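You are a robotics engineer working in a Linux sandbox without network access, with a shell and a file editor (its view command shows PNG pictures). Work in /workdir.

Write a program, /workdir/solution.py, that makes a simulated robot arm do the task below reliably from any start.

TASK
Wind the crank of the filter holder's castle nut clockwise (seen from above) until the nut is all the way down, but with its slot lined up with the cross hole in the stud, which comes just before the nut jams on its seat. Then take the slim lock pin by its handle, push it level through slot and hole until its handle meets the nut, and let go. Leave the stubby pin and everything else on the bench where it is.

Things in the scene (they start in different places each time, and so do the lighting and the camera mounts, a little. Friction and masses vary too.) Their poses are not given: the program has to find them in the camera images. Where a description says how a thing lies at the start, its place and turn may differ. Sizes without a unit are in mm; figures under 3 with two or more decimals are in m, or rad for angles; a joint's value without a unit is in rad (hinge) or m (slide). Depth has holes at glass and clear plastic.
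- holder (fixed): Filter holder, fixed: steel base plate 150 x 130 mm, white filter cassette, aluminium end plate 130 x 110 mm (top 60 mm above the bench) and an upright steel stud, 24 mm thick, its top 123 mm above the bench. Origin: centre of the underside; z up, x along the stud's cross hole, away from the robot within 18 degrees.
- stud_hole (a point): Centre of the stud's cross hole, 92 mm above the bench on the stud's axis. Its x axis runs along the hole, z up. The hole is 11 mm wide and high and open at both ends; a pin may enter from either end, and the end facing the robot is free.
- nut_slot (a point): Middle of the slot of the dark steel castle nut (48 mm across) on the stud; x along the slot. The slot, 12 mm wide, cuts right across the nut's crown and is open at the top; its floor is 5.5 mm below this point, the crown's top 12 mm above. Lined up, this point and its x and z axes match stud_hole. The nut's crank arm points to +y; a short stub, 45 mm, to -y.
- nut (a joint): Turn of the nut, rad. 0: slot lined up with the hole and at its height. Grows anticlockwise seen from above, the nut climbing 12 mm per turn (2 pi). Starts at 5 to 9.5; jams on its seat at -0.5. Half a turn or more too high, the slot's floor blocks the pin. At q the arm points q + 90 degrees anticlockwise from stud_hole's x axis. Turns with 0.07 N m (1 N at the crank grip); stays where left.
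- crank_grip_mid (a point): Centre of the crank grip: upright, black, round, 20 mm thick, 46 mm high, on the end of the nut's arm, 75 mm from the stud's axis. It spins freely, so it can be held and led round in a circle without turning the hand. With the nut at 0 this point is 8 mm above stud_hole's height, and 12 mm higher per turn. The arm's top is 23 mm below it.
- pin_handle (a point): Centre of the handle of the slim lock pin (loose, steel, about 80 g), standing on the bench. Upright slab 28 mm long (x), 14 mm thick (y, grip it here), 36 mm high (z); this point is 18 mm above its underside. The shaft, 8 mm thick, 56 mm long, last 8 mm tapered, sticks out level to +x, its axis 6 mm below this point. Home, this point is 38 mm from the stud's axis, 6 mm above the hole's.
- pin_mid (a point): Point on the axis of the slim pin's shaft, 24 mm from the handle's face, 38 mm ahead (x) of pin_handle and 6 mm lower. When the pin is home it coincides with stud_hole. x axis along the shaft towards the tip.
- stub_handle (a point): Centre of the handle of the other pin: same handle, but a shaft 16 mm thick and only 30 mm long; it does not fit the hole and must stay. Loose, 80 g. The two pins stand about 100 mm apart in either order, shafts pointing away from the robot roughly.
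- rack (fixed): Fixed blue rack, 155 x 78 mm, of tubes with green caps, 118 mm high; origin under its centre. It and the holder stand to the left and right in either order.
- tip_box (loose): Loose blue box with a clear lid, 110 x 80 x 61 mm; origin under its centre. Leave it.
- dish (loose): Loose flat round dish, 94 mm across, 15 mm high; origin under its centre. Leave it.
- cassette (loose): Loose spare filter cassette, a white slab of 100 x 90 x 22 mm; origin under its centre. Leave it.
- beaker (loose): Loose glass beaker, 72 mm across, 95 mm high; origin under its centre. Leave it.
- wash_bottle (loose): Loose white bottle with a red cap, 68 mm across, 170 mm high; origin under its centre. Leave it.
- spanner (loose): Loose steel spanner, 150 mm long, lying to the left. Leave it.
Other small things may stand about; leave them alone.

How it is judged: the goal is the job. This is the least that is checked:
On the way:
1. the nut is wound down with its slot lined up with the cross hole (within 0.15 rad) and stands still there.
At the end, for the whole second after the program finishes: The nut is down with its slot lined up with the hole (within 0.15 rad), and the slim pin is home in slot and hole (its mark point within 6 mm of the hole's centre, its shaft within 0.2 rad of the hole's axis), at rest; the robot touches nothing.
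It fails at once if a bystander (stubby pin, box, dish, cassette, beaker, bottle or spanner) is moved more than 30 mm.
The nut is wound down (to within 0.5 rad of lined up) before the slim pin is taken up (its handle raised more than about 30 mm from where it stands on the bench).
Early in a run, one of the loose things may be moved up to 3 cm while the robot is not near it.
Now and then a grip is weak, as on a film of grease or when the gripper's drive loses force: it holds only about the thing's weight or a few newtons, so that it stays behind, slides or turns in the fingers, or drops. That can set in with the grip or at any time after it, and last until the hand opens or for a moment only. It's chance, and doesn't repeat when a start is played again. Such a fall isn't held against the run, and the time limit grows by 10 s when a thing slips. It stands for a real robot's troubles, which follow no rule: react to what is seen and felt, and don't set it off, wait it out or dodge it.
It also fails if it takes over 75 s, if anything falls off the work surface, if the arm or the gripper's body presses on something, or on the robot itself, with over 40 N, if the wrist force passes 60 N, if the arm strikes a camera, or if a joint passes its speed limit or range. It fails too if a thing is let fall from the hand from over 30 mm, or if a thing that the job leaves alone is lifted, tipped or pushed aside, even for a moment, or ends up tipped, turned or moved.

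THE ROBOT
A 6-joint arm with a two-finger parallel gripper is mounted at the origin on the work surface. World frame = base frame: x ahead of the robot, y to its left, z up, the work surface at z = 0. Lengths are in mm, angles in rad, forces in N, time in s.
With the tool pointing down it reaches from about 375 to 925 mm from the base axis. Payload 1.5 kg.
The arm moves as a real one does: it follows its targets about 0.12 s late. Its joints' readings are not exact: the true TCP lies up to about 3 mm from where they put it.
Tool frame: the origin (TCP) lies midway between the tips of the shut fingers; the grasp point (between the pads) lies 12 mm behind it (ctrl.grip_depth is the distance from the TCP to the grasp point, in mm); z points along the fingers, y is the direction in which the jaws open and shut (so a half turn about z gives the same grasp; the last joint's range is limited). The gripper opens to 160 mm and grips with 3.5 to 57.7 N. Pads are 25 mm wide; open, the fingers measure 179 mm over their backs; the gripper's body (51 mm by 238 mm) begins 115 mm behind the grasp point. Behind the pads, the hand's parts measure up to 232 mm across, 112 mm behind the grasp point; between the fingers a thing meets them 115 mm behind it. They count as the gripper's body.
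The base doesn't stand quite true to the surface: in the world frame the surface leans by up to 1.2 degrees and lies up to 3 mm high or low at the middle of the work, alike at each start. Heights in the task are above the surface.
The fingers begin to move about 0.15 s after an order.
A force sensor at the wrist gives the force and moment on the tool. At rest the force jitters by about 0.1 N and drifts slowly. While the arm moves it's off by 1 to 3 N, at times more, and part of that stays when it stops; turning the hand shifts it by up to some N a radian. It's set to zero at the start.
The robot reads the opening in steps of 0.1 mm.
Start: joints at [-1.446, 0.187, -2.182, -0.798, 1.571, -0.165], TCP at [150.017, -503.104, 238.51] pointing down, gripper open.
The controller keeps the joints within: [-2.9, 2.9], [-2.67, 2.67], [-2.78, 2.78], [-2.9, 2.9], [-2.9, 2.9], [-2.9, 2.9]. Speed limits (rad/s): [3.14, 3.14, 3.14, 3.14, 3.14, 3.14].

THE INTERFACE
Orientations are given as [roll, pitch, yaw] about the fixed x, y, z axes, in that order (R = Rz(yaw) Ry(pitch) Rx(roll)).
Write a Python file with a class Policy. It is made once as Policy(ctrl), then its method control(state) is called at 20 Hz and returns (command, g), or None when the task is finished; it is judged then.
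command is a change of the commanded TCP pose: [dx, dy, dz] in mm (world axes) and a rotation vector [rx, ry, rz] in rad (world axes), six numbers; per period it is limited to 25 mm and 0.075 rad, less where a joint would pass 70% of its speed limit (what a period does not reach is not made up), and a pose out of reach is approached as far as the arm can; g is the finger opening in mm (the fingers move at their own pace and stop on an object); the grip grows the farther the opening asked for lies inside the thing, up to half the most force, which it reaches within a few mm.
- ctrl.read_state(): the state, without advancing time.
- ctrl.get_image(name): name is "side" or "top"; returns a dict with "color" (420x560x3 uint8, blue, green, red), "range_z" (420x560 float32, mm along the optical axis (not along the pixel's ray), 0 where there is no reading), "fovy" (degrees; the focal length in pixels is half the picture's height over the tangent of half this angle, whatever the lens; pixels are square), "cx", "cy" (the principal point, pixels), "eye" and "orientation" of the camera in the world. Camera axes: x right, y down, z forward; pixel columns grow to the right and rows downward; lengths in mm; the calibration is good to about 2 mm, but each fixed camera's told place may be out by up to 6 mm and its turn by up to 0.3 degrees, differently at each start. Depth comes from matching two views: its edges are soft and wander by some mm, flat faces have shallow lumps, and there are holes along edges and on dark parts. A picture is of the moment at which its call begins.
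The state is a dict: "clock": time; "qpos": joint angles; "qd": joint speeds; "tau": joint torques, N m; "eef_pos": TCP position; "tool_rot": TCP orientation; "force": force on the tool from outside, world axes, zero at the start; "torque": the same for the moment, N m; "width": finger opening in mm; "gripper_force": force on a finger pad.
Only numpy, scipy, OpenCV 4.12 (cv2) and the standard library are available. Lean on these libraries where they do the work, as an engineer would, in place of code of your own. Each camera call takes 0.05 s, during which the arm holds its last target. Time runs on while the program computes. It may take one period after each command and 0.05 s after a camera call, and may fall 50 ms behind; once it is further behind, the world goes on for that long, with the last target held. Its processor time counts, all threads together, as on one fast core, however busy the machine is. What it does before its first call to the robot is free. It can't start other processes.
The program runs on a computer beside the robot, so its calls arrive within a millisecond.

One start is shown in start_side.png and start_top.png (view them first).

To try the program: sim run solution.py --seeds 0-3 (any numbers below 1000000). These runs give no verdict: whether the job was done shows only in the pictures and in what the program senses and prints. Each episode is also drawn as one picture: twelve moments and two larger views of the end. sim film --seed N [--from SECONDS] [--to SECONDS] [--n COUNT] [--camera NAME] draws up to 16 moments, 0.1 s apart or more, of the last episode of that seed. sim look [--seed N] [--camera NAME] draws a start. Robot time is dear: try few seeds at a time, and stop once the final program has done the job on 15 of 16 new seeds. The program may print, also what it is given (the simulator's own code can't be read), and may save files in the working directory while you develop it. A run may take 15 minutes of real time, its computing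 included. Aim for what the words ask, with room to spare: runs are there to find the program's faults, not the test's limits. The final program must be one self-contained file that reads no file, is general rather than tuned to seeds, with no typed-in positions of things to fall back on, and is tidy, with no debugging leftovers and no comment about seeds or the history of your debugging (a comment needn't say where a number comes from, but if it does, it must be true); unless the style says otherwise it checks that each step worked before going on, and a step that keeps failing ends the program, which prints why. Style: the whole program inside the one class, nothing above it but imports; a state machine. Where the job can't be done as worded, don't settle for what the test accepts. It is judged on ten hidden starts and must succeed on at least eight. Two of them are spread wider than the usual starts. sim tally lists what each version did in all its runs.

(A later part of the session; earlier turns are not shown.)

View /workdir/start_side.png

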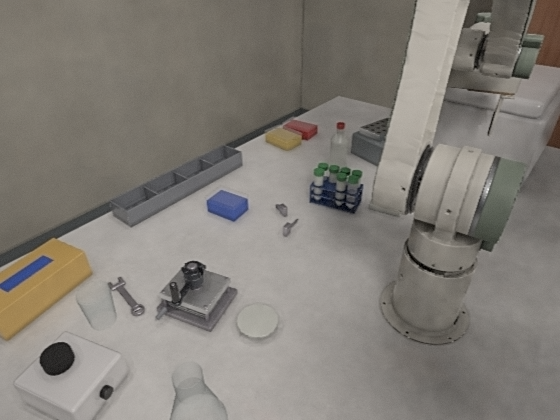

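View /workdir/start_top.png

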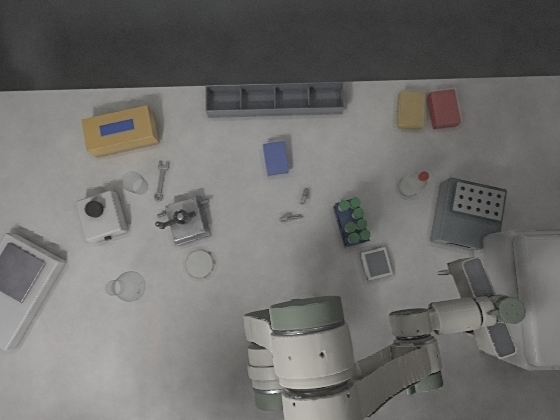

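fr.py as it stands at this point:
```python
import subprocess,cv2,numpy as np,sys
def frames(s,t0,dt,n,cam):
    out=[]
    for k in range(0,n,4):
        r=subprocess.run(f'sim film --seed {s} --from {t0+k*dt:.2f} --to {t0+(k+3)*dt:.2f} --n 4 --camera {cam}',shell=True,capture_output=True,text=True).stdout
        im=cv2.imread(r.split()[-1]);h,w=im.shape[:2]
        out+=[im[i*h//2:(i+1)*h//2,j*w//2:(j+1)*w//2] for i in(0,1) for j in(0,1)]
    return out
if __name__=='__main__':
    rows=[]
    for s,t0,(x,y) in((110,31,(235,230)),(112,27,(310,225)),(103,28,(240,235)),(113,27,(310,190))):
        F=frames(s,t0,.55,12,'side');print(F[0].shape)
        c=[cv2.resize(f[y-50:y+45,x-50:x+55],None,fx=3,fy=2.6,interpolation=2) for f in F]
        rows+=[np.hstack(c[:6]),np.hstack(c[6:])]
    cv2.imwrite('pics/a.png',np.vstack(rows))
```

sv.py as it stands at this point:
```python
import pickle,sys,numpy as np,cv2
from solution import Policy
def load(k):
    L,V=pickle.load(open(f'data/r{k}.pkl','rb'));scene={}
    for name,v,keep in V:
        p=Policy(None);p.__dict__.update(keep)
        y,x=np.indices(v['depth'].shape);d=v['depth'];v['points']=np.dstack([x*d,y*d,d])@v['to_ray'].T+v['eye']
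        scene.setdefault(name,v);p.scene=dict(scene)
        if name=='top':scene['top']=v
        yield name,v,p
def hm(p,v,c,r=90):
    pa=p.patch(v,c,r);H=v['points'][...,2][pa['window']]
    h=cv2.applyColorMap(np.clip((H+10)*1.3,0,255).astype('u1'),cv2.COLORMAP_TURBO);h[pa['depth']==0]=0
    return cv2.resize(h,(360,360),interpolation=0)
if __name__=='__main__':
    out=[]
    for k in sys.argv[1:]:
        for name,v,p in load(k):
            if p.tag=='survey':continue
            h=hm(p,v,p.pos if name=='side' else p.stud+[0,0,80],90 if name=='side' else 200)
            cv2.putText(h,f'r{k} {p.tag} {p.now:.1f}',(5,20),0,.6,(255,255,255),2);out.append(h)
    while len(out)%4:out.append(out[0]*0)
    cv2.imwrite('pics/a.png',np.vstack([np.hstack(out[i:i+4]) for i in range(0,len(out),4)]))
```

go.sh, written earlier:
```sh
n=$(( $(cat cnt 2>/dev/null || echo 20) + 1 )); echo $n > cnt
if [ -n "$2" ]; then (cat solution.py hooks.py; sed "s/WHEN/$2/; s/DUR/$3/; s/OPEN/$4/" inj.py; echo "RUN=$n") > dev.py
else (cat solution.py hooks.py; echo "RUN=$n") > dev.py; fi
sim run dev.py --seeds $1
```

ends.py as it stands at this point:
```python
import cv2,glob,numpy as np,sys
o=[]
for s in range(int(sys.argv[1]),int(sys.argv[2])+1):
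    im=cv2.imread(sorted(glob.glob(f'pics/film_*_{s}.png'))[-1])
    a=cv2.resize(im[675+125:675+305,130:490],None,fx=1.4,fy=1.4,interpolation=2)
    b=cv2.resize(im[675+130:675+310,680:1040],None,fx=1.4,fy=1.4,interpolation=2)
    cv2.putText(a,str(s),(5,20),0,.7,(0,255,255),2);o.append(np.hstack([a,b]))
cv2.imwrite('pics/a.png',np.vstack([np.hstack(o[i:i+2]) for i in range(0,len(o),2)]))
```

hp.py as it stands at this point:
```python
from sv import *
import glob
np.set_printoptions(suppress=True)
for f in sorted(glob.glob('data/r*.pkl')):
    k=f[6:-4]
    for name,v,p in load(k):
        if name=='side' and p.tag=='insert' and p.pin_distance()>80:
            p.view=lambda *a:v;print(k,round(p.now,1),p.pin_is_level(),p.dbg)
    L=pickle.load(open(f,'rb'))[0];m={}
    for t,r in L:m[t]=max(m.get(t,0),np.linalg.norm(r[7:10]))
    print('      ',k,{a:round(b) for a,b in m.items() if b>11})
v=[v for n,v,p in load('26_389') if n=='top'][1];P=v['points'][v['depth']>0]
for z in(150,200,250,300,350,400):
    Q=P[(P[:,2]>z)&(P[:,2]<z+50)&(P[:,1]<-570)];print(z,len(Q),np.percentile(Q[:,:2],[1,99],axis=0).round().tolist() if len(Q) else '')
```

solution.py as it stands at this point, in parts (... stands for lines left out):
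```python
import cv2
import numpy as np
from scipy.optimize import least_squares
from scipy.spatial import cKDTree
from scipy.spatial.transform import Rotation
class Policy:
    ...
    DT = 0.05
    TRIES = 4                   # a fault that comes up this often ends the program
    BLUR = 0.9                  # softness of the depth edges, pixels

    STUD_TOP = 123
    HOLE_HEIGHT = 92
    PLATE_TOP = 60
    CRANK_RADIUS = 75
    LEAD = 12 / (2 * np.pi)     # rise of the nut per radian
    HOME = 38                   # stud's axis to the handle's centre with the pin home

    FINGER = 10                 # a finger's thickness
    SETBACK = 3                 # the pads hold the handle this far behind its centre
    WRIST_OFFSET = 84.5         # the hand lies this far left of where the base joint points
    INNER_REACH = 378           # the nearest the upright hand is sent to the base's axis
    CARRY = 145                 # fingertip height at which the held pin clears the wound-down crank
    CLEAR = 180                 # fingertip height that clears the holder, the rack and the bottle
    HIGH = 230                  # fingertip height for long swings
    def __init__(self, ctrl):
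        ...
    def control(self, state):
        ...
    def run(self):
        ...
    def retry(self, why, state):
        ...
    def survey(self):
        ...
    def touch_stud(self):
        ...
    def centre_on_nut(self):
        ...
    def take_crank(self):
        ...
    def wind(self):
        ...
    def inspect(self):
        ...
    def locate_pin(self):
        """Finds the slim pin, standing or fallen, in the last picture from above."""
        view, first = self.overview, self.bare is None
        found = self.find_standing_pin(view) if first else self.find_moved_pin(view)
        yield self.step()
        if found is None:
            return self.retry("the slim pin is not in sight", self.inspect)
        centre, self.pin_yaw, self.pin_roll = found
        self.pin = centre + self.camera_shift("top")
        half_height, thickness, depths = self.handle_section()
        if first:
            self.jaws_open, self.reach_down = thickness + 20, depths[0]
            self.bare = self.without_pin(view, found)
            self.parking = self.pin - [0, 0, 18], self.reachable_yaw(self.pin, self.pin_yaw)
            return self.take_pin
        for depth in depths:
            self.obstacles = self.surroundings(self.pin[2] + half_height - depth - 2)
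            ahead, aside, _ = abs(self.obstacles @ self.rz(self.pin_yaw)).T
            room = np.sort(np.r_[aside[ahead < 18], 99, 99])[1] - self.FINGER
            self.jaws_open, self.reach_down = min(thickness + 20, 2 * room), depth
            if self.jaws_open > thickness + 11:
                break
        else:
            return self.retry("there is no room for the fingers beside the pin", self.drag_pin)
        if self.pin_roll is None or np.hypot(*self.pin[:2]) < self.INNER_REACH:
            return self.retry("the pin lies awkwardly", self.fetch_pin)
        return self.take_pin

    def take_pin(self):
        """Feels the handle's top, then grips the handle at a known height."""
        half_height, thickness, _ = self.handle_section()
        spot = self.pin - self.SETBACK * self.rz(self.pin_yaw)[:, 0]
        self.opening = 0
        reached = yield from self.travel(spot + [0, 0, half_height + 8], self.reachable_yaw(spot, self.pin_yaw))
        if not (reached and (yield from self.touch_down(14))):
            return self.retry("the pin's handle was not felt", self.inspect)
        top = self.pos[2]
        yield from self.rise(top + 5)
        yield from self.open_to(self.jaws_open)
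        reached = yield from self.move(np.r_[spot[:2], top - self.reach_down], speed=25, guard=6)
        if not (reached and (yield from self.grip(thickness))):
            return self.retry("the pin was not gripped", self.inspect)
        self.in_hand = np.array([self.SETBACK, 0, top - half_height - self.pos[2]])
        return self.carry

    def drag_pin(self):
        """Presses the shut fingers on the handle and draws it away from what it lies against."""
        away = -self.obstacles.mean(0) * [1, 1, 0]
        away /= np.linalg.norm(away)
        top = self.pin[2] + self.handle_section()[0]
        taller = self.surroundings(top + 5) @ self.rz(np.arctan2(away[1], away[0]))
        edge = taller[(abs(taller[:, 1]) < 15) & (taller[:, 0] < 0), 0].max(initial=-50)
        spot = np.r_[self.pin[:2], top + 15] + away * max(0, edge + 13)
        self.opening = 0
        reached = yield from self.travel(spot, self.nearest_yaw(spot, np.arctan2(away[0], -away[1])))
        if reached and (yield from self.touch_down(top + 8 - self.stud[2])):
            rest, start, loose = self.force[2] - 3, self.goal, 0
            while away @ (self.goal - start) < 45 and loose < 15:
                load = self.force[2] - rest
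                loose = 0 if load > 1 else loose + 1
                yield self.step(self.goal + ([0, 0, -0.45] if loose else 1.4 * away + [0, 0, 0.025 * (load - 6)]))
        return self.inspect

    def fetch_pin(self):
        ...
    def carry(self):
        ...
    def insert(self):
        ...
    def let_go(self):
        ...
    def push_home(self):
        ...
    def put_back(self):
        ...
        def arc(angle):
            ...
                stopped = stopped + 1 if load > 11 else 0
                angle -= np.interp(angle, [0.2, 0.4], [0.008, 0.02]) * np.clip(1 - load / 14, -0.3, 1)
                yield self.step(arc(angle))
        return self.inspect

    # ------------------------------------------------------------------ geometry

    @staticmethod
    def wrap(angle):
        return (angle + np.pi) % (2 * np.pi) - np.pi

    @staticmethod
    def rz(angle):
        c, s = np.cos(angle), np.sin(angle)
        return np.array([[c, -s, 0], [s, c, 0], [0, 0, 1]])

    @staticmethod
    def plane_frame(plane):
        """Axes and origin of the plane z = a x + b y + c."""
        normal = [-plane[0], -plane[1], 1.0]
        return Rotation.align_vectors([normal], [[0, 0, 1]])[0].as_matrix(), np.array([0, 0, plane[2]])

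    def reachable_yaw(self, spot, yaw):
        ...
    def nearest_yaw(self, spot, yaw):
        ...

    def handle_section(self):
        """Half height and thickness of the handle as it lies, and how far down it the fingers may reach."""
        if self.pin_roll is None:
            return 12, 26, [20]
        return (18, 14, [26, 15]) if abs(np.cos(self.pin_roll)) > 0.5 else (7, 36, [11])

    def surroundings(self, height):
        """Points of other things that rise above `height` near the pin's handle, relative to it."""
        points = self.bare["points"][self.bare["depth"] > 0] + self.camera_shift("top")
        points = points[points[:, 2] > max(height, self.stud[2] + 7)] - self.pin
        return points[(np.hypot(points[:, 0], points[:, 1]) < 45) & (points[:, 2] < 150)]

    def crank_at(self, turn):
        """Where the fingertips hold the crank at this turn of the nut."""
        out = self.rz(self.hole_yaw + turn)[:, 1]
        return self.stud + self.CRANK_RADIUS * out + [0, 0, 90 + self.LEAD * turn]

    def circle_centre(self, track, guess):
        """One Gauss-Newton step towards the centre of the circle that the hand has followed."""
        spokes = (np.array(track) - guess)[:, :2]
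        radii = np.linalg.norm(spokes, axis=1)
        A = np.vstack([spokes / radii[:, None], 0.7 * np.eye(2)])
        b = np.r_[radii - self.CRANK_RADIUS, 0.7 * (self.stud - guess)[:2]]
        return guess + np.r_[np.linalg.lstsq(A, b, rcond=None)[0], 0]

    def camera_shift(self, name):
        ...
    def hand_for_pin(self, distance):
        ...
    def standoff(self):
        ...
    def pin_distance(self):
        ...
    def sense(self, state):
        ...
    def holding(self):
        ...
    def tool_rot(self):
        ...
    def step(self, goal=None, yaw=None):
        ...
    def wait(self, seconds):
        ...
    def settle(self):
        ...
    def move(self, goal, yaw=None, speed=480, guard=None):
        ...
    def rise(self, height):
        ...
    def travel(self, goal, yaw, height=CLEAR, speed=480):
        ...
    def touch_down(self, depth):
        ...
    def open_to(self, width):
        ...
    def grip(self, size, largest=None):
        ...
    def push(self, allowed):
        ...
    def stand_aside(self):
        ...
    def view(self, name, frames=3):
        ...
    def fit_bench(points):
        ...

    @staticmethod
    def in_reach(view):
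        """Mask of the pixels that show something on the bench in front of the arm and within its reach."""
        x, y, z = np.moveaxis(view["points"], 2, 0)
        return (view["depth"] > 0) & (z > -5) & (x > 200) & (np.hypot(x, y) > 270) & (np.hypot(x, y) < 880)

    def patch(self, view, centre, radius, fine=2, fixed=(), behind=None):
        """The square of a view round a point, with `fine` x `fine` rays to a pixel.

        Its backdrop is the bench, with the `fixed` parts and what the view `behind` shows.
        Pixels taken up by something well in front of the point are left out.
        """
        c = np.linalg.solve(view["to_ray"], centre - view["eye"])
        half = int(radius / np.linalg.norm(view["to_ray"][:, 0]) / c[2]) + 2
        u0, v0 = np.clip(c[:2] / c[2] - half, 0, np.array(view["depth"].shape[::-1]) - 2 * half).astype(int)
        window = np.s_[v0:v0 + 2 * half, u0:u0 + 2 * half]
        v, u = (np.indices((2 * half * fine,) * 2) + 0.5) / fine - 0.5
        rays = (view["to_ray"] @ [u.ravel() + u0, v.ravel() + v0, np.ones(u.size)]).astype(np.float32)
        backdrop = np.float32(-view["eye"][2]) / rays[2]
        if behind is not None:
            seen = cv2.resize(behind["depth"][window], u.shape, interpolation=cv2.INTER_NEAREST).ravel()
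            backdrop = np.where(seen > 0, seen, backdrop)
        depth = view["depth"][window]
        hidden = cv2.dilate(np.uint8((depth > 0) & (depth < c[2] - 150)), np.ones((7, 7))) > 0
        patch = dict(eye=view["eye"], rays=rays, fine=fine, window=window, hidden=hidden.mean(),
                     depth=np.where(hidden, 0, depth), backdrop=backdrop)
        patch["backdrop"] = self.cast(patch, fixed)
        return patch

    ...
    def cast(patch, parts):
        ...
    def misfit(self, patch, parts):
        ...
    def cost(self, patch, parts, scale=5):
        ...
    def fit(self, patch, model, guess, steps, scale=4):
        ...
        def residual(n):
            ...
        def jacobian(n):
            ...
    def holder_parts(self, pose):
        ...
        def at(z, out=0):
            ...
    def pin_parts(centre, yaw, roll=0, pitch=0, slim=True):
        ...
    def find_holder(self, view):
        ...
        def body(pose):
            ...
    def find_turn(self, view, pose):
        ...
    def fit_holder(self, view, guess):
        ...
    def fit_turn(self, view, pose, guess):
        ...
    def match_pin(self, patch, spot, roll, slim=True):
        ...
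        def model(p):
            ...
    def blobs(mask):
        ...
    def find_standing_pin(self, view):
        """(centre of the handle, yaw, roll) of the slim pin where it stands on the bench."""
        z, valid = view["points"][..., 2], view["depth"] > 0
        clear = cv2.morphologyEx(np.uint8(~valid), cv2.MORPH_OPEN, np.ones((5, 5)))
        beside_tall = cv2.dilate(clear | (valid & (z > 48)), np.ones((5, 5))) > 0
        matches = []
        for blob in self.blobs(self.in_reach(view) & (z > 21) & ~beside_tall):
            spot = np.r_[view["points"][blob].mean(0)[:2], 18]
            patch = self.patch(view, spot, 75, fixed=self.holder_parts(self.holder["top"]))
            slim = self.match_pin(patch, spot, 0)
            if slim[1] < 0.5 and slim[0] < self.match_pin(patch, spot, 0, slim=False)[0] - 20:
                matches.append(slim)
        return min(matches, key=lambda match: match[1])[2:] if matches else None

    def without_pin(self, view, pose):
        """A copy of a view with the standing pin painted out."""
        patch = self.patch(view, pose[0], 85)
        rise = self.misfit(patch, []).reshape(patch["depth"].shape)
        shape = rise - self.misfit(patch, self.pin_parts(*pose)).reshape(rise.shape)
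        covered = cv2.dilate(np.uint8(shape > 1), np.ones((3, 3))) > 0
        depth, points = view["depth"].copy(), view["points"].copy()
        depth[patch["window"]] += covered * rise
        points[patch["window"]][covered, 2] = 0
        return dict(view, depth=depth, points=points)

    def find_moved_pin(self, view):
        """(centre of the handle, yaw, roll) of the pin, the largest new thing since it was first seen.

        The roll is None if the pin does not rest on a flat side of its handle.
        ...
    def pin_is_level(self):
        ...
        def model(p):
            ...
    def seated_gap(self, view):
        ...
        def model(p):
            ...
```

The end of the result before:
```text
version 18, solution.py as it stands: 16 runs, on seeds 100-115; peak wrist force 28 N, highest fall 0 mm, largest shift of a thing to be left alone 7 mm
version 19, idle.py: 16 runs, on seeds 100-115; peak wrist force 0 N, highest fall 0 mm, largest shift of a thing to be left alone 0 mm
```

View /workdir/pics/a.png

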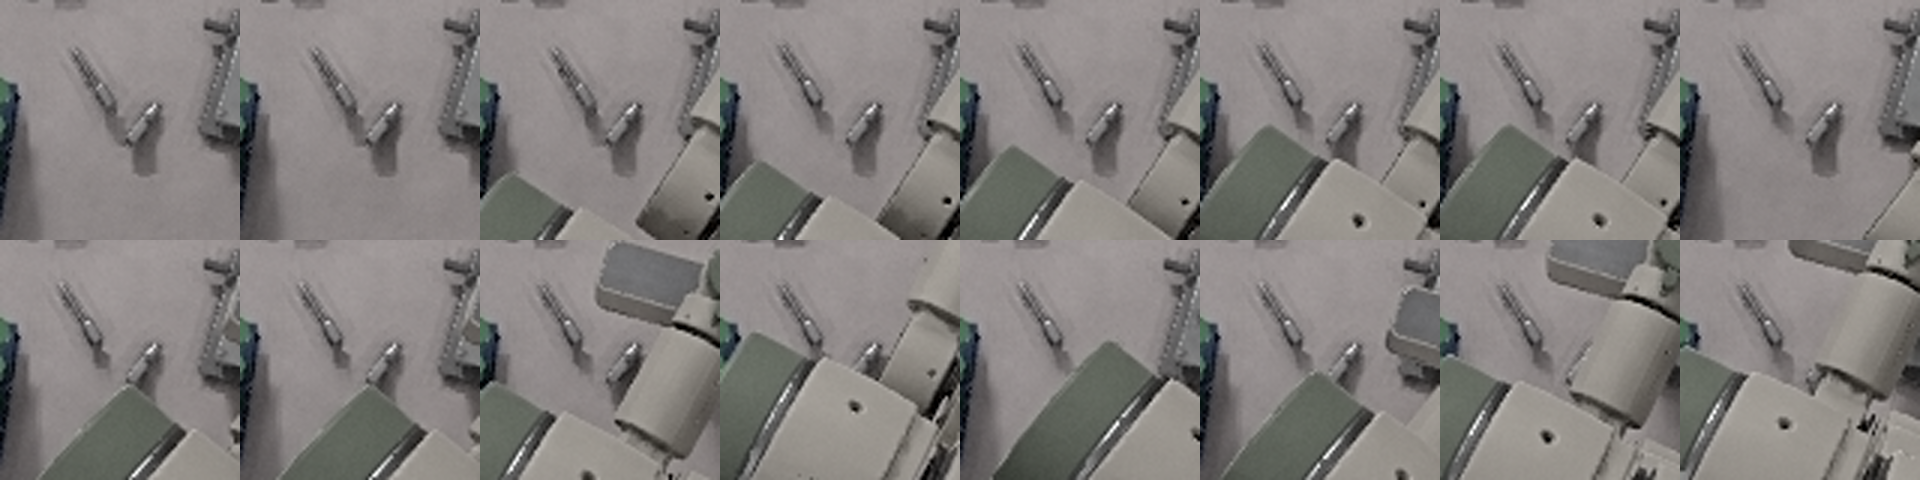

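```bash
cd /workdir; python3 - <<'E'
import cv2,numpy as np
o=[]
# stubby positions read off the zoomed difference sheets
pos={100:(517,238),101:(1423,246),102:(471,748),103:(1471,708),104:(517,1217),105:(1413,1230),106:(457,1707),107:(1479,1708),108:(537,260),109:(1460,227),110:(520,735),111:(1429,733),112:(535,1212),113:(1406,1224),114:(488,1710),115:(1402,1705)}
for s,(x,y) in pos.items():
    x=int((x%952)/952*540+20);y=int((y%485.75)/485.75*310+70)
    im=cv2.imread(f'pics/part_{s-98}_{s}.png')
    v=np.hstack([cv2.resize(im[y-15:y+15,x-15+k:x+15+k],None,fx=8,fy=8,interpolation=2) for k in(0,600)])
    for k in(0,240):cv2.drawMarker(v,(120+k,120),(0,0,255),0,8)
    cv2.putText(v,str(s),(5,20),0,.7,(0,255,255),2);o.append(v)
    g=im.astype(np.float32).mean(2);g=g-cv2.GaussianBlur(g,(0,0),3);a,b=g[:,:600],g[:,600:];hits=[]
    for yy in range(90,370,8):
        for xx in range(30,570,8):
            t=a[yy-10:yy+10,xx-10:xx+10]
            if t.std()<1.5:continue
            r=cv2.matchTemplate(b[yy-16:yy+16,xx-16:xx+16],t,cv2.TM_CCOEFF_NORMED)
            if r.max()>.75 and r.max()-r[6,6]>.15:hits.append((xx,yy,tuple(int(q)-6 for q in np.unravel_index(r.argmax(),r.shape))))
    print(s,[h for h in hits if h[1]<290][:8])
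cv2.imwrite('pics/a.png',np.vstack([np.hstack(o[i:i+4]) for i in range(0,16,4)]))
E
```

View /workdir/pics/a.png

```text
100 []
101 [(278, 178, (4, 0))]
102 [(382, 234, (1, -6))]
103 [(214, 226, (5, 1))]
104 [(334, 178, (3, -1)), (342, 178, (3, -1)), (350, 178, (3, -1)), (438, 250, (-5, 0))]
105 [(462, 234, (-5, 1))]
106 []
107 [(350, 194, (-1, -1)), (350, 202, (-1, -1))]
108 [(350, 194, (2, 0)), (494, 266, (1, 4))]
109 []
110 []
111 [(374, 226, (2, 0))]
112 []
113 [(294, 90, (1, 0)), (294, 98, (1, 0))]
114 []
115 []
```

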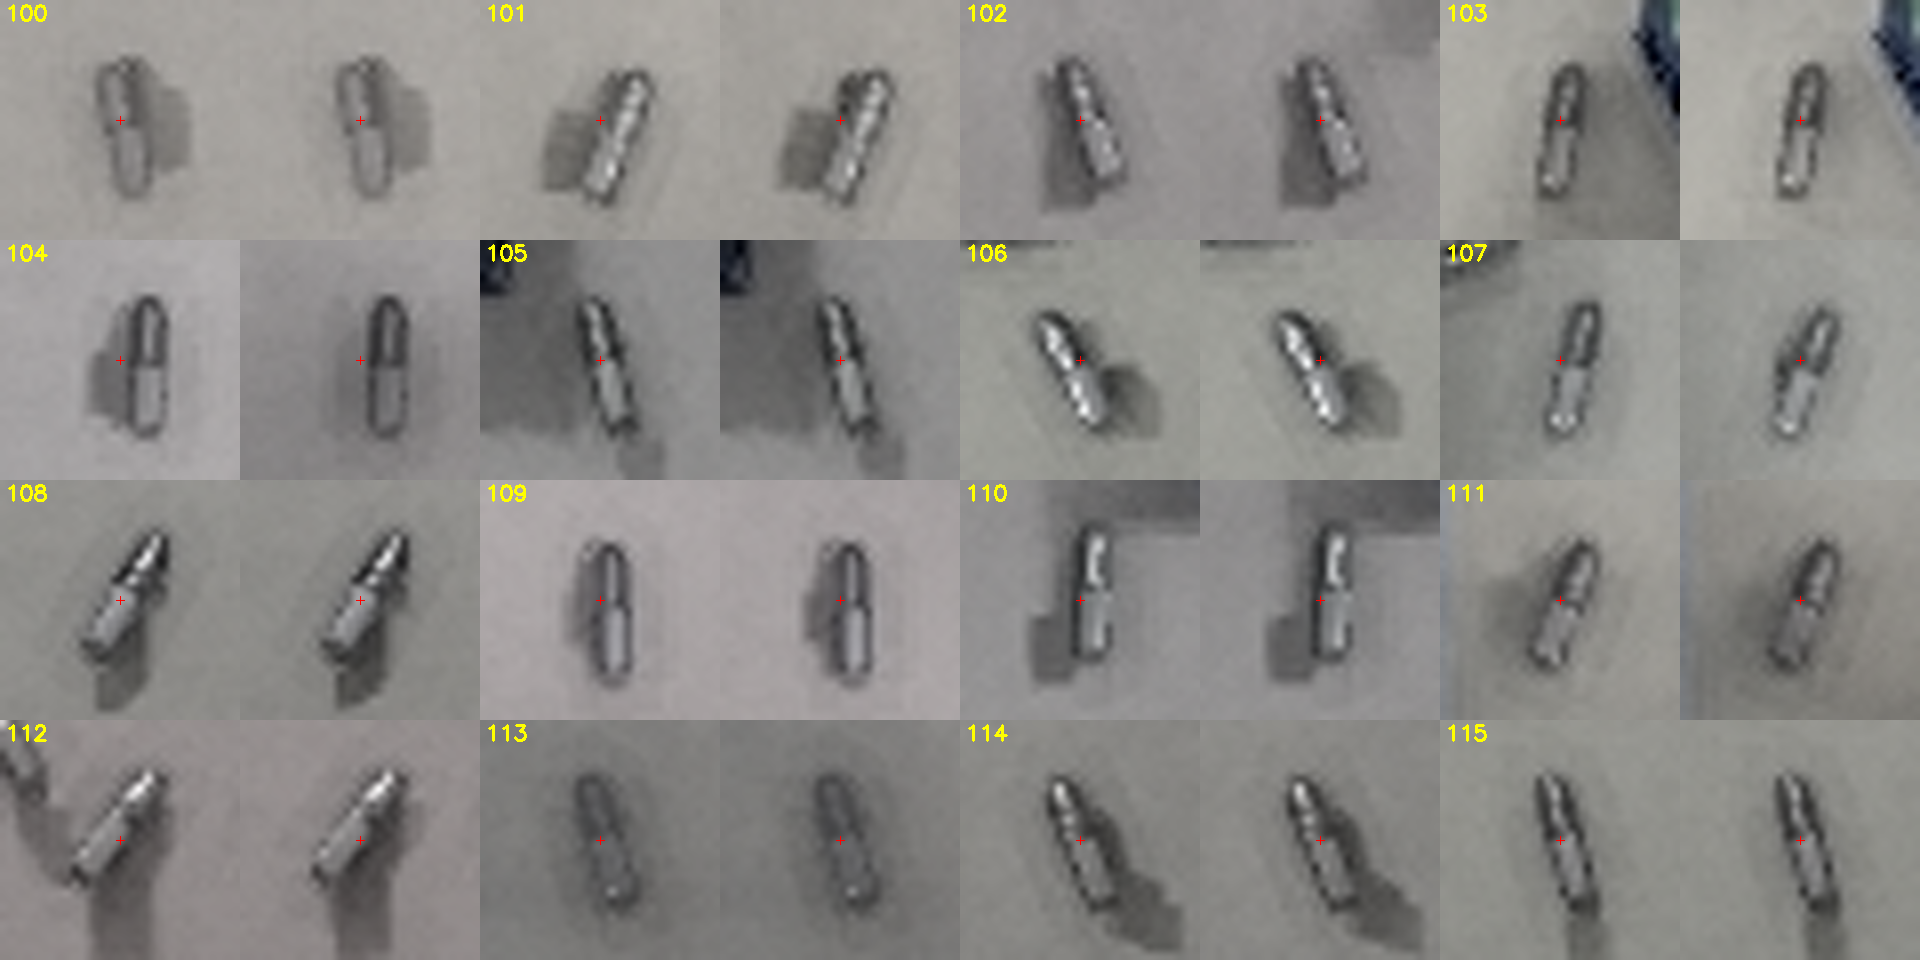

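```bash
cd /workdir; sh go.sh 107; sim tally | tail -1; python3 - <<'E'
from fr import *
F=frames(107,0,3,4,'top')+frames(107,23,.5,4,'top')+frames(107,27,.45,16,'side')
c=[cv2.resize(f[175:255,265:345] if i<8 else f[190:270,270:350],None,fx=3,fy=3,interpolation=2) for i,f in enumerate(F)]
cv2.imwrite('pics/a.png',np.vstack([np.hstack(c[i:i+8]) for i in(0,8,16)]))
E
```

View /workdir/pics/a.png

```text
seed 107: ran (46.3 s, 0.3 s of it while the program computed)
  peaks (forces smoothed over 0.04 s; joint_speed as a share of its limit): {'wrist_N': 12.05, 'joint_speed': 0.4}
  printed:
    [ WARN:0@51.650] global loadsave.cpp:1063 imwrite_ Unsupported depth image for selected encoder is fallbacked to CV_8U.
    The nut is down and the pin is home.
    r33_555 >survey@0 [ 555.928 -304.836    0.152    6.38 ] [ 553.253 -290.418    0.156    6.397] >touch_stud@0 >centre_on_nut@6 stud [ 555.9 -297.4   -1.8] turn 6.388 >take_crank@10 >wind@13 stud [ 555.7 -296.3   -1.8] turn 0.008 >inspect@20 stud [ 555.7 -296.3   -1.8] turn -0.023 >locate_pin@23 [471.6 -72.6  16.2] 2.00 0 >take_pin@23 [3.  0.  8.1] 13.9 >carry@31 >insert@34 level True dist 38.3 [-0.3 -0.3 -0.6] >let_go@39 >inspect@40 gap 1.7580802393250712 stud [ 555.7 -296.3   -1.8] turn -0.008 still [6.0, 7.3, 7.2]
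seed 107 drawn, picture: /workdir/pics/film_63_107.png
1 run
version 20, dev.py: 1 runs, on seeds 107; peak wrist force 12 N, highest fall 0 mm, largest shift of a thing to be left alone 6 mm
```

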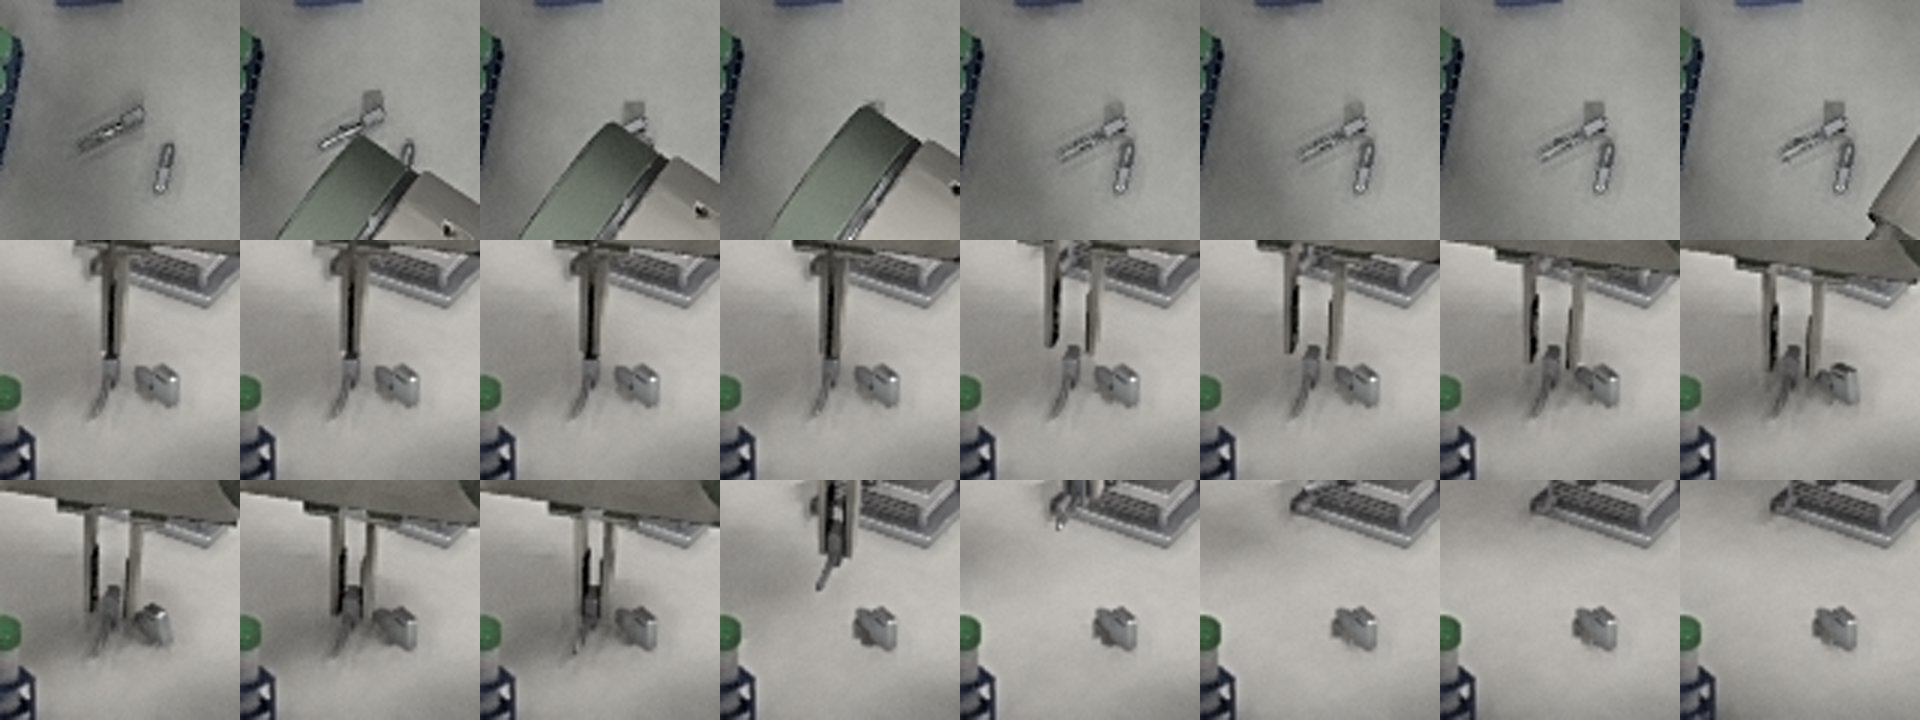

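```bash
cd /workdir; cp solution.py v2.py; python3 - <<'E'
s=open('solution.py').read()
def rep(a,b):
    global s
    assert s.count(a)==1,a
    s=s.replace(a,b)
def span(a,b,new):
    global s
    i=s.index(a);j=s.index(b,i);s=s[:i]+new+s[j:]
span('        half_height, thickness, depths = self.handle_section()\n','    def take_pin','''        if first:
            self.bare = self.without_pin(view, found)
            self.parking = self.pin - [0, 0, 18], self.reachable_yaw(self.pin, self.pin_yaw)
        _, thickness, depths = self.handle_section()
        self.reach_down = max(depths, key=lambda depth: min(self.slack(depth), 16))
        slack = self.slack(self.reach_down)
        if slack < 7:
            return self.retry("there is no room for the fingers beside the pin", self.drag_pin)
        self.jaws_open = thickness + min(slack, 20)
        if self.pin_roll is None or (np.hypot(*self.pin[:2]) < self.INNER_REACH and not first):
            return self.retry("the pin lies awkwardly", self.fetch_pin)
        return self.take_pin

''')
rep("[26, 15]","[26, 12]")
rep('''        away = -self.obstacles.mean(0) * [1, 1, 0]
        away /= np.linalg.norm(away)
        top = self.pin[2] + self.handle_section()[0]
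''','''        top = self.pin[2] + self.handle_section()[0]
        away = -self.surroundings(top - self.reach_down - 2).mean(0) * [1, 1, 0]
        away /= np.linalg.norm(away)
''')
span('    def surroundings','    def crank_at','''    def surroundings(self, height):
        """Points of other things that rise above `height` near the pin's handle, relative to it."""
        points = self.bare["clutter"] + self.camera_shift("top")
        points = points[points[:, 2] > height] - self.pin
        return points[np.hypot(points[:, 0], points[:, 1]) < 50]

    def slack(self, depth):
        """Play left beside the handle for a finger that reaches this far down it."""
        half_height, thickness, _ = self.handle_section()
        near = self.surroundings(self.pin[2] + half_height - depth - 2) @ self.rz(self.pin_yaw)
        aside = abs(near[abs(near[:, 0] + self.SETBACK) < 16, 1])
        return np.sort(np.r_[aside, 99, 99])[1] - thickness / 2 - self.FINGER

''')
rep('''        z, valid = view["points"][..., 2], view["depth"] > 0
        clear = cv2.morphologyEx(np.uint8(~valid), cv2.MORPH_OPEN, np.ones((5, 5)))
        beside_tall = cv2.dilate(clear | (valid & (z > 48)), np.ones((5, 5))) > 0
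''','''        z = view["points"][..., 2]
        tall = self.see_through(view) | ((view["depth"] > 0) & (z > 48))
        beside_tall = cv2.dilate(np.uint8(tall), np.ones((5, 5))) > 0
''')
rep('''    def patch(''','''    @staticmethod
    def see_through(view):
        """Mask of the large holes that glass and clear plastic leave in a view."""
        return cv2.morphologyEx(np.uint8(view["depth"] == 0), cv2.MORPH_OPEN, np.ones((5, 5))) > 0

    def patch(''')
rep('''"""A copy of a view with the standing pin painted out."""''','''"""A view's depth with the standing pin painted out, and the points of the things that remain."""''')
rep('''        points[patch["window"]][covered, 2] = 0
        return dict(view, depth=depth, points=points)
''','''        points[patch["window"]][covered, 2] = 0
        v, u = np.nonzero(self.see_through(view))
        rays = np.c_[u, v, np.ones(len(u))] @ view["to_ray"].T
        lids = view["eye"] + rays * (self.LID_TOP - view["eye"][2]) / rays[:, 2:]
        solid = points[(view["depth"] > 0) & (points[..., 2] > 7) & (points[..., 2] < self.CLEAR)]
        return dict(depth=depth, clutter=np.vstack([solid, lids]))
''')
rep('''    CRANK_RADIUS = 75
''','''    LID_TOP = 61                # of the box's clear lid, which gives no depth
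    CRANK_RADIUS = 75
''')
open('solution.py','w').write(s)
E
cat > cl.py <<'E'
from sv import *
import glob
np.set_printoptions(suppress=True)
for f in sorted(glob.glob('data/r*.pkl')):
    k=f[6:-4]
    if k in('0','1','4'):continue
    bare=None
    for v,p in [(v,p) for n,v,p in load(k) if n=='top'][1:]:
        if k=='28_625' and p.now<30:continue
        p.overview=v;p.bare=bare;p.holder['top'][3]=0;p.faults={}
        if bare and p.seated_gap(v) is not None:continue
        if bare and k not in('27_592','30_592','32_592','29_373','31_591','25_437'):continue
        g=p.locate_pin();next(g)
        try:next(g)
        except StopIteration as e:st=e.value.__name__
        bare=p.bare;print(k,round(p.now),st,p.pin_roll,[round(p.slack(d)) for d in p.handle_section()[2]],p.reach_down,getattr(p,'jaws_open',0))
E
python3 cl.py
```

```text
2 22 take_pin 0 [82, 82] 26 34
21_503 25 take_pin 0 [82, 82] 26 34
21_548 23 take_pin 0 [82, 82] 26 34
21_556 23 take_pin 0 [82, 82] 26 34
21_592 24 take_pin 0 [82, 82] 26 34
22_592 24 take_pin 0 [82, 82] 26 34
23_556 23 take_pin 0 [82, 82] 26 34
24_592 25 take_pin 0 [82, 82] 26 34
25_437 22 take_pin 0 [82, 82] 26 34
36.2 s: the pin lies awkwardly; trying again.
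25_437 36 fetch_pin 3.141592653589793 [82, 82] 26 34
25_437 52 take_pin 3.141592653589793 [82, 82] 26 34
26_389 21 take_pin 0 [82, 82] 26 34
27_592 25 take_pin 0 [82, 82] 26 34
39.1 s: there is no room for the fingers beside the pin; trying again.
27_592 39 drag_pin None [-16] 20 0
27_592 48 take_pin 0 [6, 16] 12 30.394050649547772
27_592 60 take_pin 1.5707963267948966 [10] 11 45.67122163862908
27_592 70 take_pin 1.5707963267948966 [71] 11 56
28_625 35 take_pin 0 [31, 82] 26 34
29_373 23 take_pin 0 [82, 82] 26 34
29_373 35 take_pin 1.5707963267948966 [71] 11 56
3 25 take_pin 0 [22, 22] 26 34
30_592 25 take_pin 0 [82, 82] 26 34
38.4 s: there is no room for the fingers beside the pin; trying again.
30_592 38 drag_pin None [-15] 20 34
30_592 50 take_pin 0 [6, 16] 12 30.107486313104893
30_592 58 take_pin 0 [6, 16] 12 30.1954726046714
30_592 66 take_pin 0 [7, 17] 12 30.686223638852198
30_592 74 take_pin 0 [7, 16] 12 30.375168997388947
31_591 25 take_pin 0 [82, 82] 26 34
31_591 40 take_pin -1.5707963267948966 [71] 11 56
32_592 25 take_pin 0 [82, 82] 26 34
32_592 39 take_pin 0 [3, 13] 12 26.52948514420374
33_555 23 take_pin 0 [6, 28] 12 34
5 25 take_pin 0 [82, 82] 26 34
6 25 take_pin 0 [82, 82] 26 34
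7 23 take_pin 0 [82, 82] 26 34
8 24 take_pin 0 [82, 82] 26 34
9 22 take_pin 0 [82, 82] 26 34
```

```bash
cd /workdir; sh go.sh 107,110 2>&1 | grep -v WARN; sim tally | tail -1
```

```text
seed 107: ran (45.53 s, 0.33 s of it while the program computed)
  peaks (forces smoothed over 0.04 s; joint_speed as a share of its limit): {'wrist_N': 12.01, 'joint_speed': 0.4}
  printed:
    The nut is down and the pin is home.
    r34_555 >survey@0 [ 555.928 -304.836    0.152    6.38 ] [ 553.253 -290.418    0.156    6.397] >touch_stud@0 >centre_on_nut@6 stud [ 555.9 -297.4   -1.8] turn 6.388 >take_crank@10 >wind@13 stud [ 555.8 -296.2   -1.8] turn 0.010 >inspect@21 stud [ 555.8 -296.2   -1.8] turn -0.020 >locate_pin@23 [472.1 -72.9  16.2] 2.00 0 >take_pin@23 [ 3.   0.  -5.9] 13.8 >carry@31 >insert@34 level True dist 38.5 [-0.5 -0.3 -0.6] >let_go@38 >inspect@39 gap 1.8174425940103804 stud [ 555.8 -296.2   -1.8] turn -0.015 still [7.4, 7.9, 8.1]
seed 110: ran (50.33 s, 0.42 s of it while the program computed)
  peaks (forces smoothed over 0.04 s; joint_speed as a share of its limit): {'wrist_N': 18.36, 'joint_speed': 0.56}
  printed:
    The nut is down and the pin is home.
    r34_596 >survey@0 [582.6   303.43    0.001   8.22 ] [600.99  297.896   0.019   8.163] >touch_stud@0 >centre_on_nut@8 stud [596.2 300.7  -5.6] turn 8.192 >take_crank@12 >wind@15 stud [596.1 304.3  -5.6] turn 0.004 >inspect@24 stud [596.1 304.3  -5.6] turn -0.009 >locate_pin@27 [604.8  43.8  12.4] 1.75 0 >take_pin@27 [3.  0.  8.2] 13.9 >carry@35 >insert@38 level True dist 38.3 [-0.3  0.3 -1. ] >let_go@43 >inspect@44 gap -0.3337056375431214 stud [596.1 304.3  -5.6] turn -0.009 still [11.2, 9.6, 8.7]
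seed 107 drawn, picture: /workdir/pics/film_65_107.png
seed 110 drawn, picture: /workdir/pics/film_65_110.png
2 run
The program as it stands hasn't run.
```

```bash
cd /workdir; sim tally | tail -3; sim run solution.py --seeds 200-207 | grep -v "drawn\|printed"; sim tally | tail -1
```

```text
version 20, dev.py: 1 runs, on seeds 107; peak wrist force 12 N, highest fall 0 mm, largest shift of a thing to be left alone 6 mm
version 21, dev.py: 2 runs, on seeds 107,110; peak wrist force 18 N, highest fall 0 mm, largest shift of a thing to be left alone 0 mm
The program as it stands hasn't run.
seed 200: ran (42.85 s, 0.35 s of it while the program computed)
  peaks (forces smoothed over 0.04 s; joint_speed as a share of its limit): {'wrist_N': 20.63, 'joint_speed': 0.48}
    The nut is down and the pin is home.
seed 201: ran (57.11 s, 0.36 s of it while the program computed)
  peaks (forces smoothed over 0.04 s; joint_speed as a share of its limit): {'wrist_N': 10.06, 'joint_speed': 0.56}
    34.0 s: the pin was not gripped; trying again.
    The nut is down and the pin is home.
seed 202: ran (42.7 s, 0.3 s of it while the program computed)
  peaks (forces smoothed over 0.04 s; joint_speed as a share of its limit): {'wrist_N': 12.93, 'joint_speed': 0.42}
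    The nut is down and the pin is home.
seed 203: ran (64.07 s, 0.42 s of it while the program computed)
  peaks (forces smoothed over 0.04 s; joint_speed as a share of its limit): {'wrist_N': 24.71, 'joint_speed': 0.57}
    34.0 s: the pin slipped in the fingers; trying again.
    The nut is down and the pin is home.
seed 204: ran (41.98 s, 0.33 s of it while the program computed)
  peaks (forces smoothed over 0.04 s; joint_speed as a share of its limit): {'wrist_N': 12.92, 'joint_speed': 0.47}
    The nut is down and the pin is home.
seed 205: ran (43.31 s, 0.31 s of it while the program computed)
  peaks (forces smoothed over 0.04 s; joint_speed as a share of its limit): {'wrist_N': 13.55, 'joint_speed': 0.55}
    The nut is down and the pin is home.
seed 206: ran (49.07 s, 0.37 s of it while the program computed)
  peaks (forces smoothed over 0.04 s; joint_speed as a share of its limit): {'wrist_N': 16.0, 'joint_speed': 0.42}
    41.2 s: the pin is short of home; trying again.
    The nut is down and the pin is home.
seed 207: ran (46.21 s, 0.36 s of it while the program computed)
  peaks (forces smoothed over 0.04 s; joint_speed as a share of its limit): {'wrist_N': 16.33, 'joint_speed': 0.53}
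    The nut is down and the pin is home.
8 run
version 22, solution.py as it stands: 8 runs, on seeds 200-207; peak wrist force 25 N, highest fall 0 mm, largest shift of a thing to be left alone 0 mm
```

```bash
cd /workdir; sim run solution.py --seeds 208-215 | grep -v "drawn\|printed"; sim tally | tail -1; python3 - <<'E'
import cv2,glob,numpy as np
o=[]
for s in range(200,216):
    im=cv2.imread(sorted(glob.glob(f'pics/film_*_{s}.png'))[-1])
    a=cv2.resize(im[675+140:675+290,150:450],None,fx=2.1,fy=2.1,interpolation=2)
    cv2.putText(a,str(s),(5,20),0,.7,(0,255,255),2);o.append(a)
o+=[o[0]*0]*2
cv2.imwrite('pics/a.png',np.vstack([np.hstack(o[i:i+3]) for i in range(0,18,3)]))
E
```

View /workdir/pics/a.png

```text
seed 208: ran (49.38 s, 0.42 s of it while the program computed)
  peaks (forces smoothed over 0.04 s; joint_speed as a share of its limit): {'wrist_N': 18.87, 'joint_speed': 0.41}
    42.2 s: the pin is short of home; trying again.
    The nut is down and the pin is home.
seed 209: ran (43.8 s, 0.35 s of it while the program computed)
  peaks (forces smoothed over 0.04 s; joint_speed as a share of its limit): {'wrist_N': 13.7, 'joint_speed': 0.5}
    The nut is down and the pin is home.
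seed 210: ran (45.9 s, 0.45 s of it while the program computed)
  peaks (forces smoothed over 0.04 s; joint_speed as a share of its limit): {'wrist_N': 17.61, 'joint_speed': 0.56}
    The nut is down and the pin is home.
seed 211: ran (46.55 s, 0.4 s of it while the program computed)
  peaks (forces smoothed over 0.04 s; joint_speed as a share of its limit): {'wrist_N': 22.33, 'joint_speed': 0.57}
    The nut is down and the pin is home.
seed 212: ran (44.78 s, 0.33 s of it while the program computed)
  peaks (forces smoothed over 0.04 s; joint_speed as a share of its limit): {'wrist_N': 17.93, 'joint_speed': 0.45}
    The nut is down and the pin is home.
seed 213: ran (43.3 s, 0.3 s of it while the program computed)
  peaks (forces smoothed over 0.04 s; joint_speed as a share of its limit): {'wrist_N': 20.13, 'joint_speed': 0.48}
    The nut is down and the pin is home.
seed 214: ran (42.57 s, 0.37 s of it while the program computed)
  peaks (forces smoothed over 0.04 s; joint_speed as a share of its limit): {'wrist_N': 17.06, 'joint_speed': 0.42}
    The nut is down and the pin is home.
seed 215: ran (42.77 s, 0.32 s of it while the program computed)
  peaks (forces smoothed over 0.04 s; joint_speed as a share of its limit): {'wrist_N': 11.48, 'joint_speed': 0.51}
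    The nut is down and the pin is home.
8 run
version 22, solution.py as it stands: 16 runs, on seeds 200-215; peak wrist force 25 N, highest fall 0 mm, largest shift of a thing to be left alone 0 mm
```

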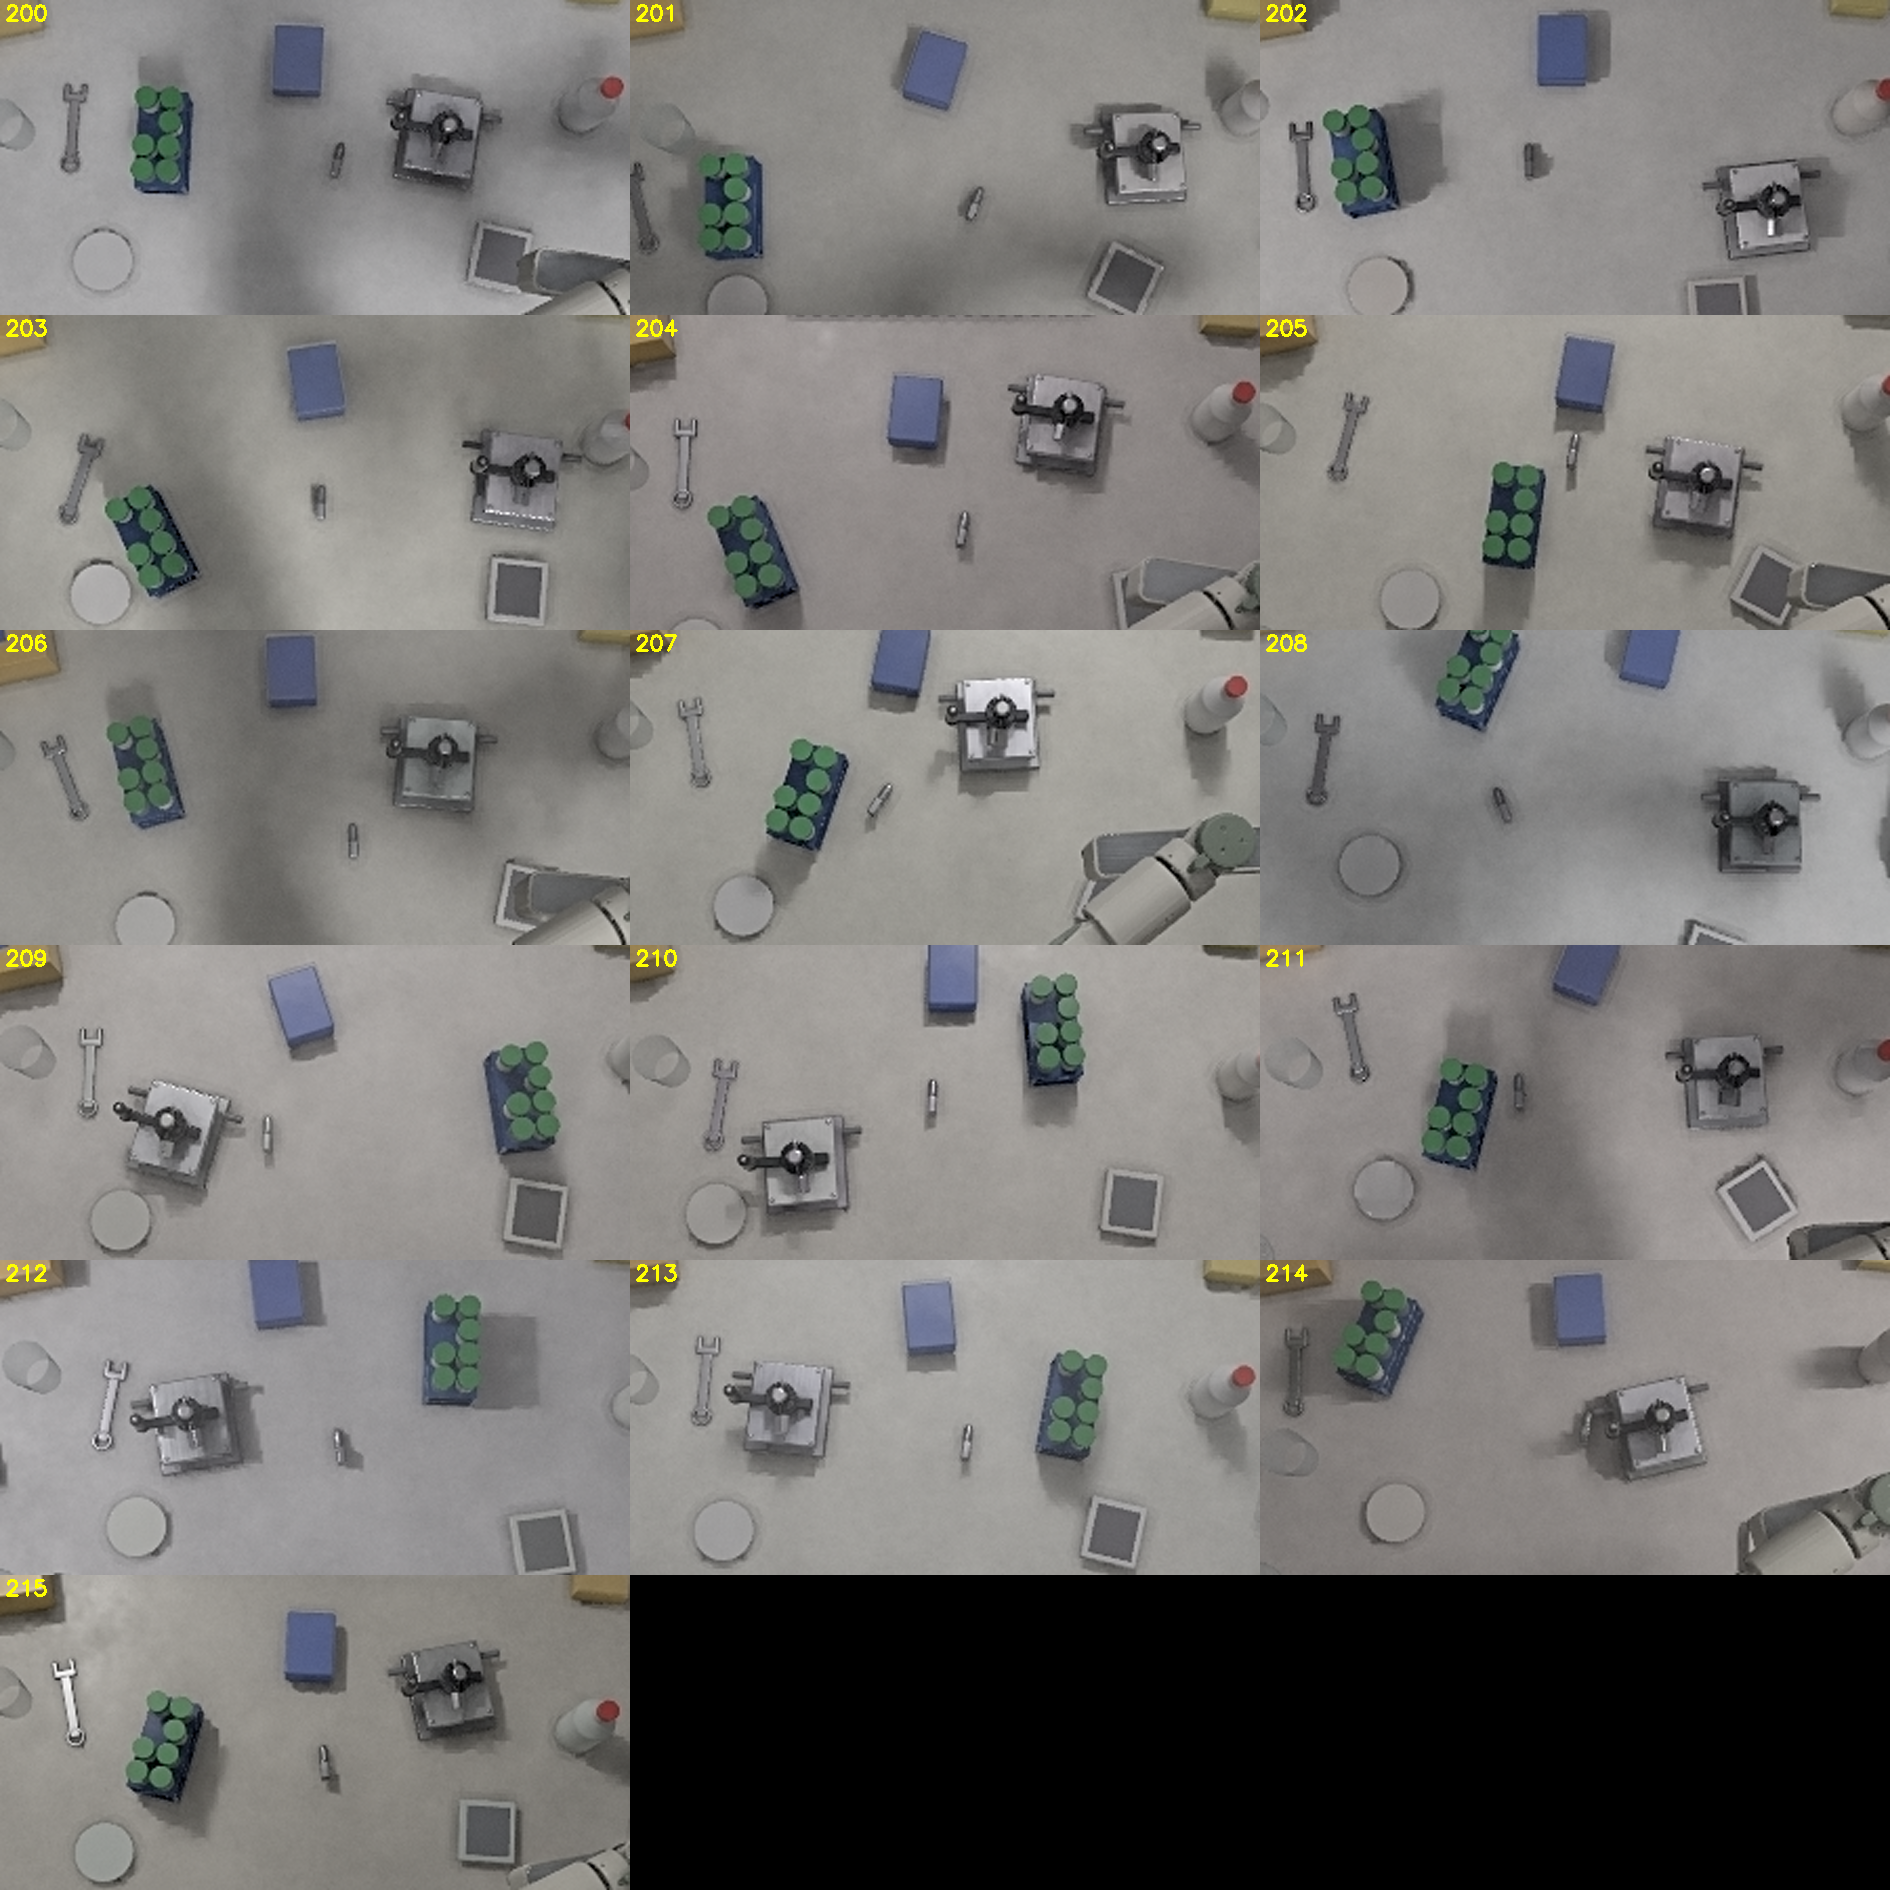

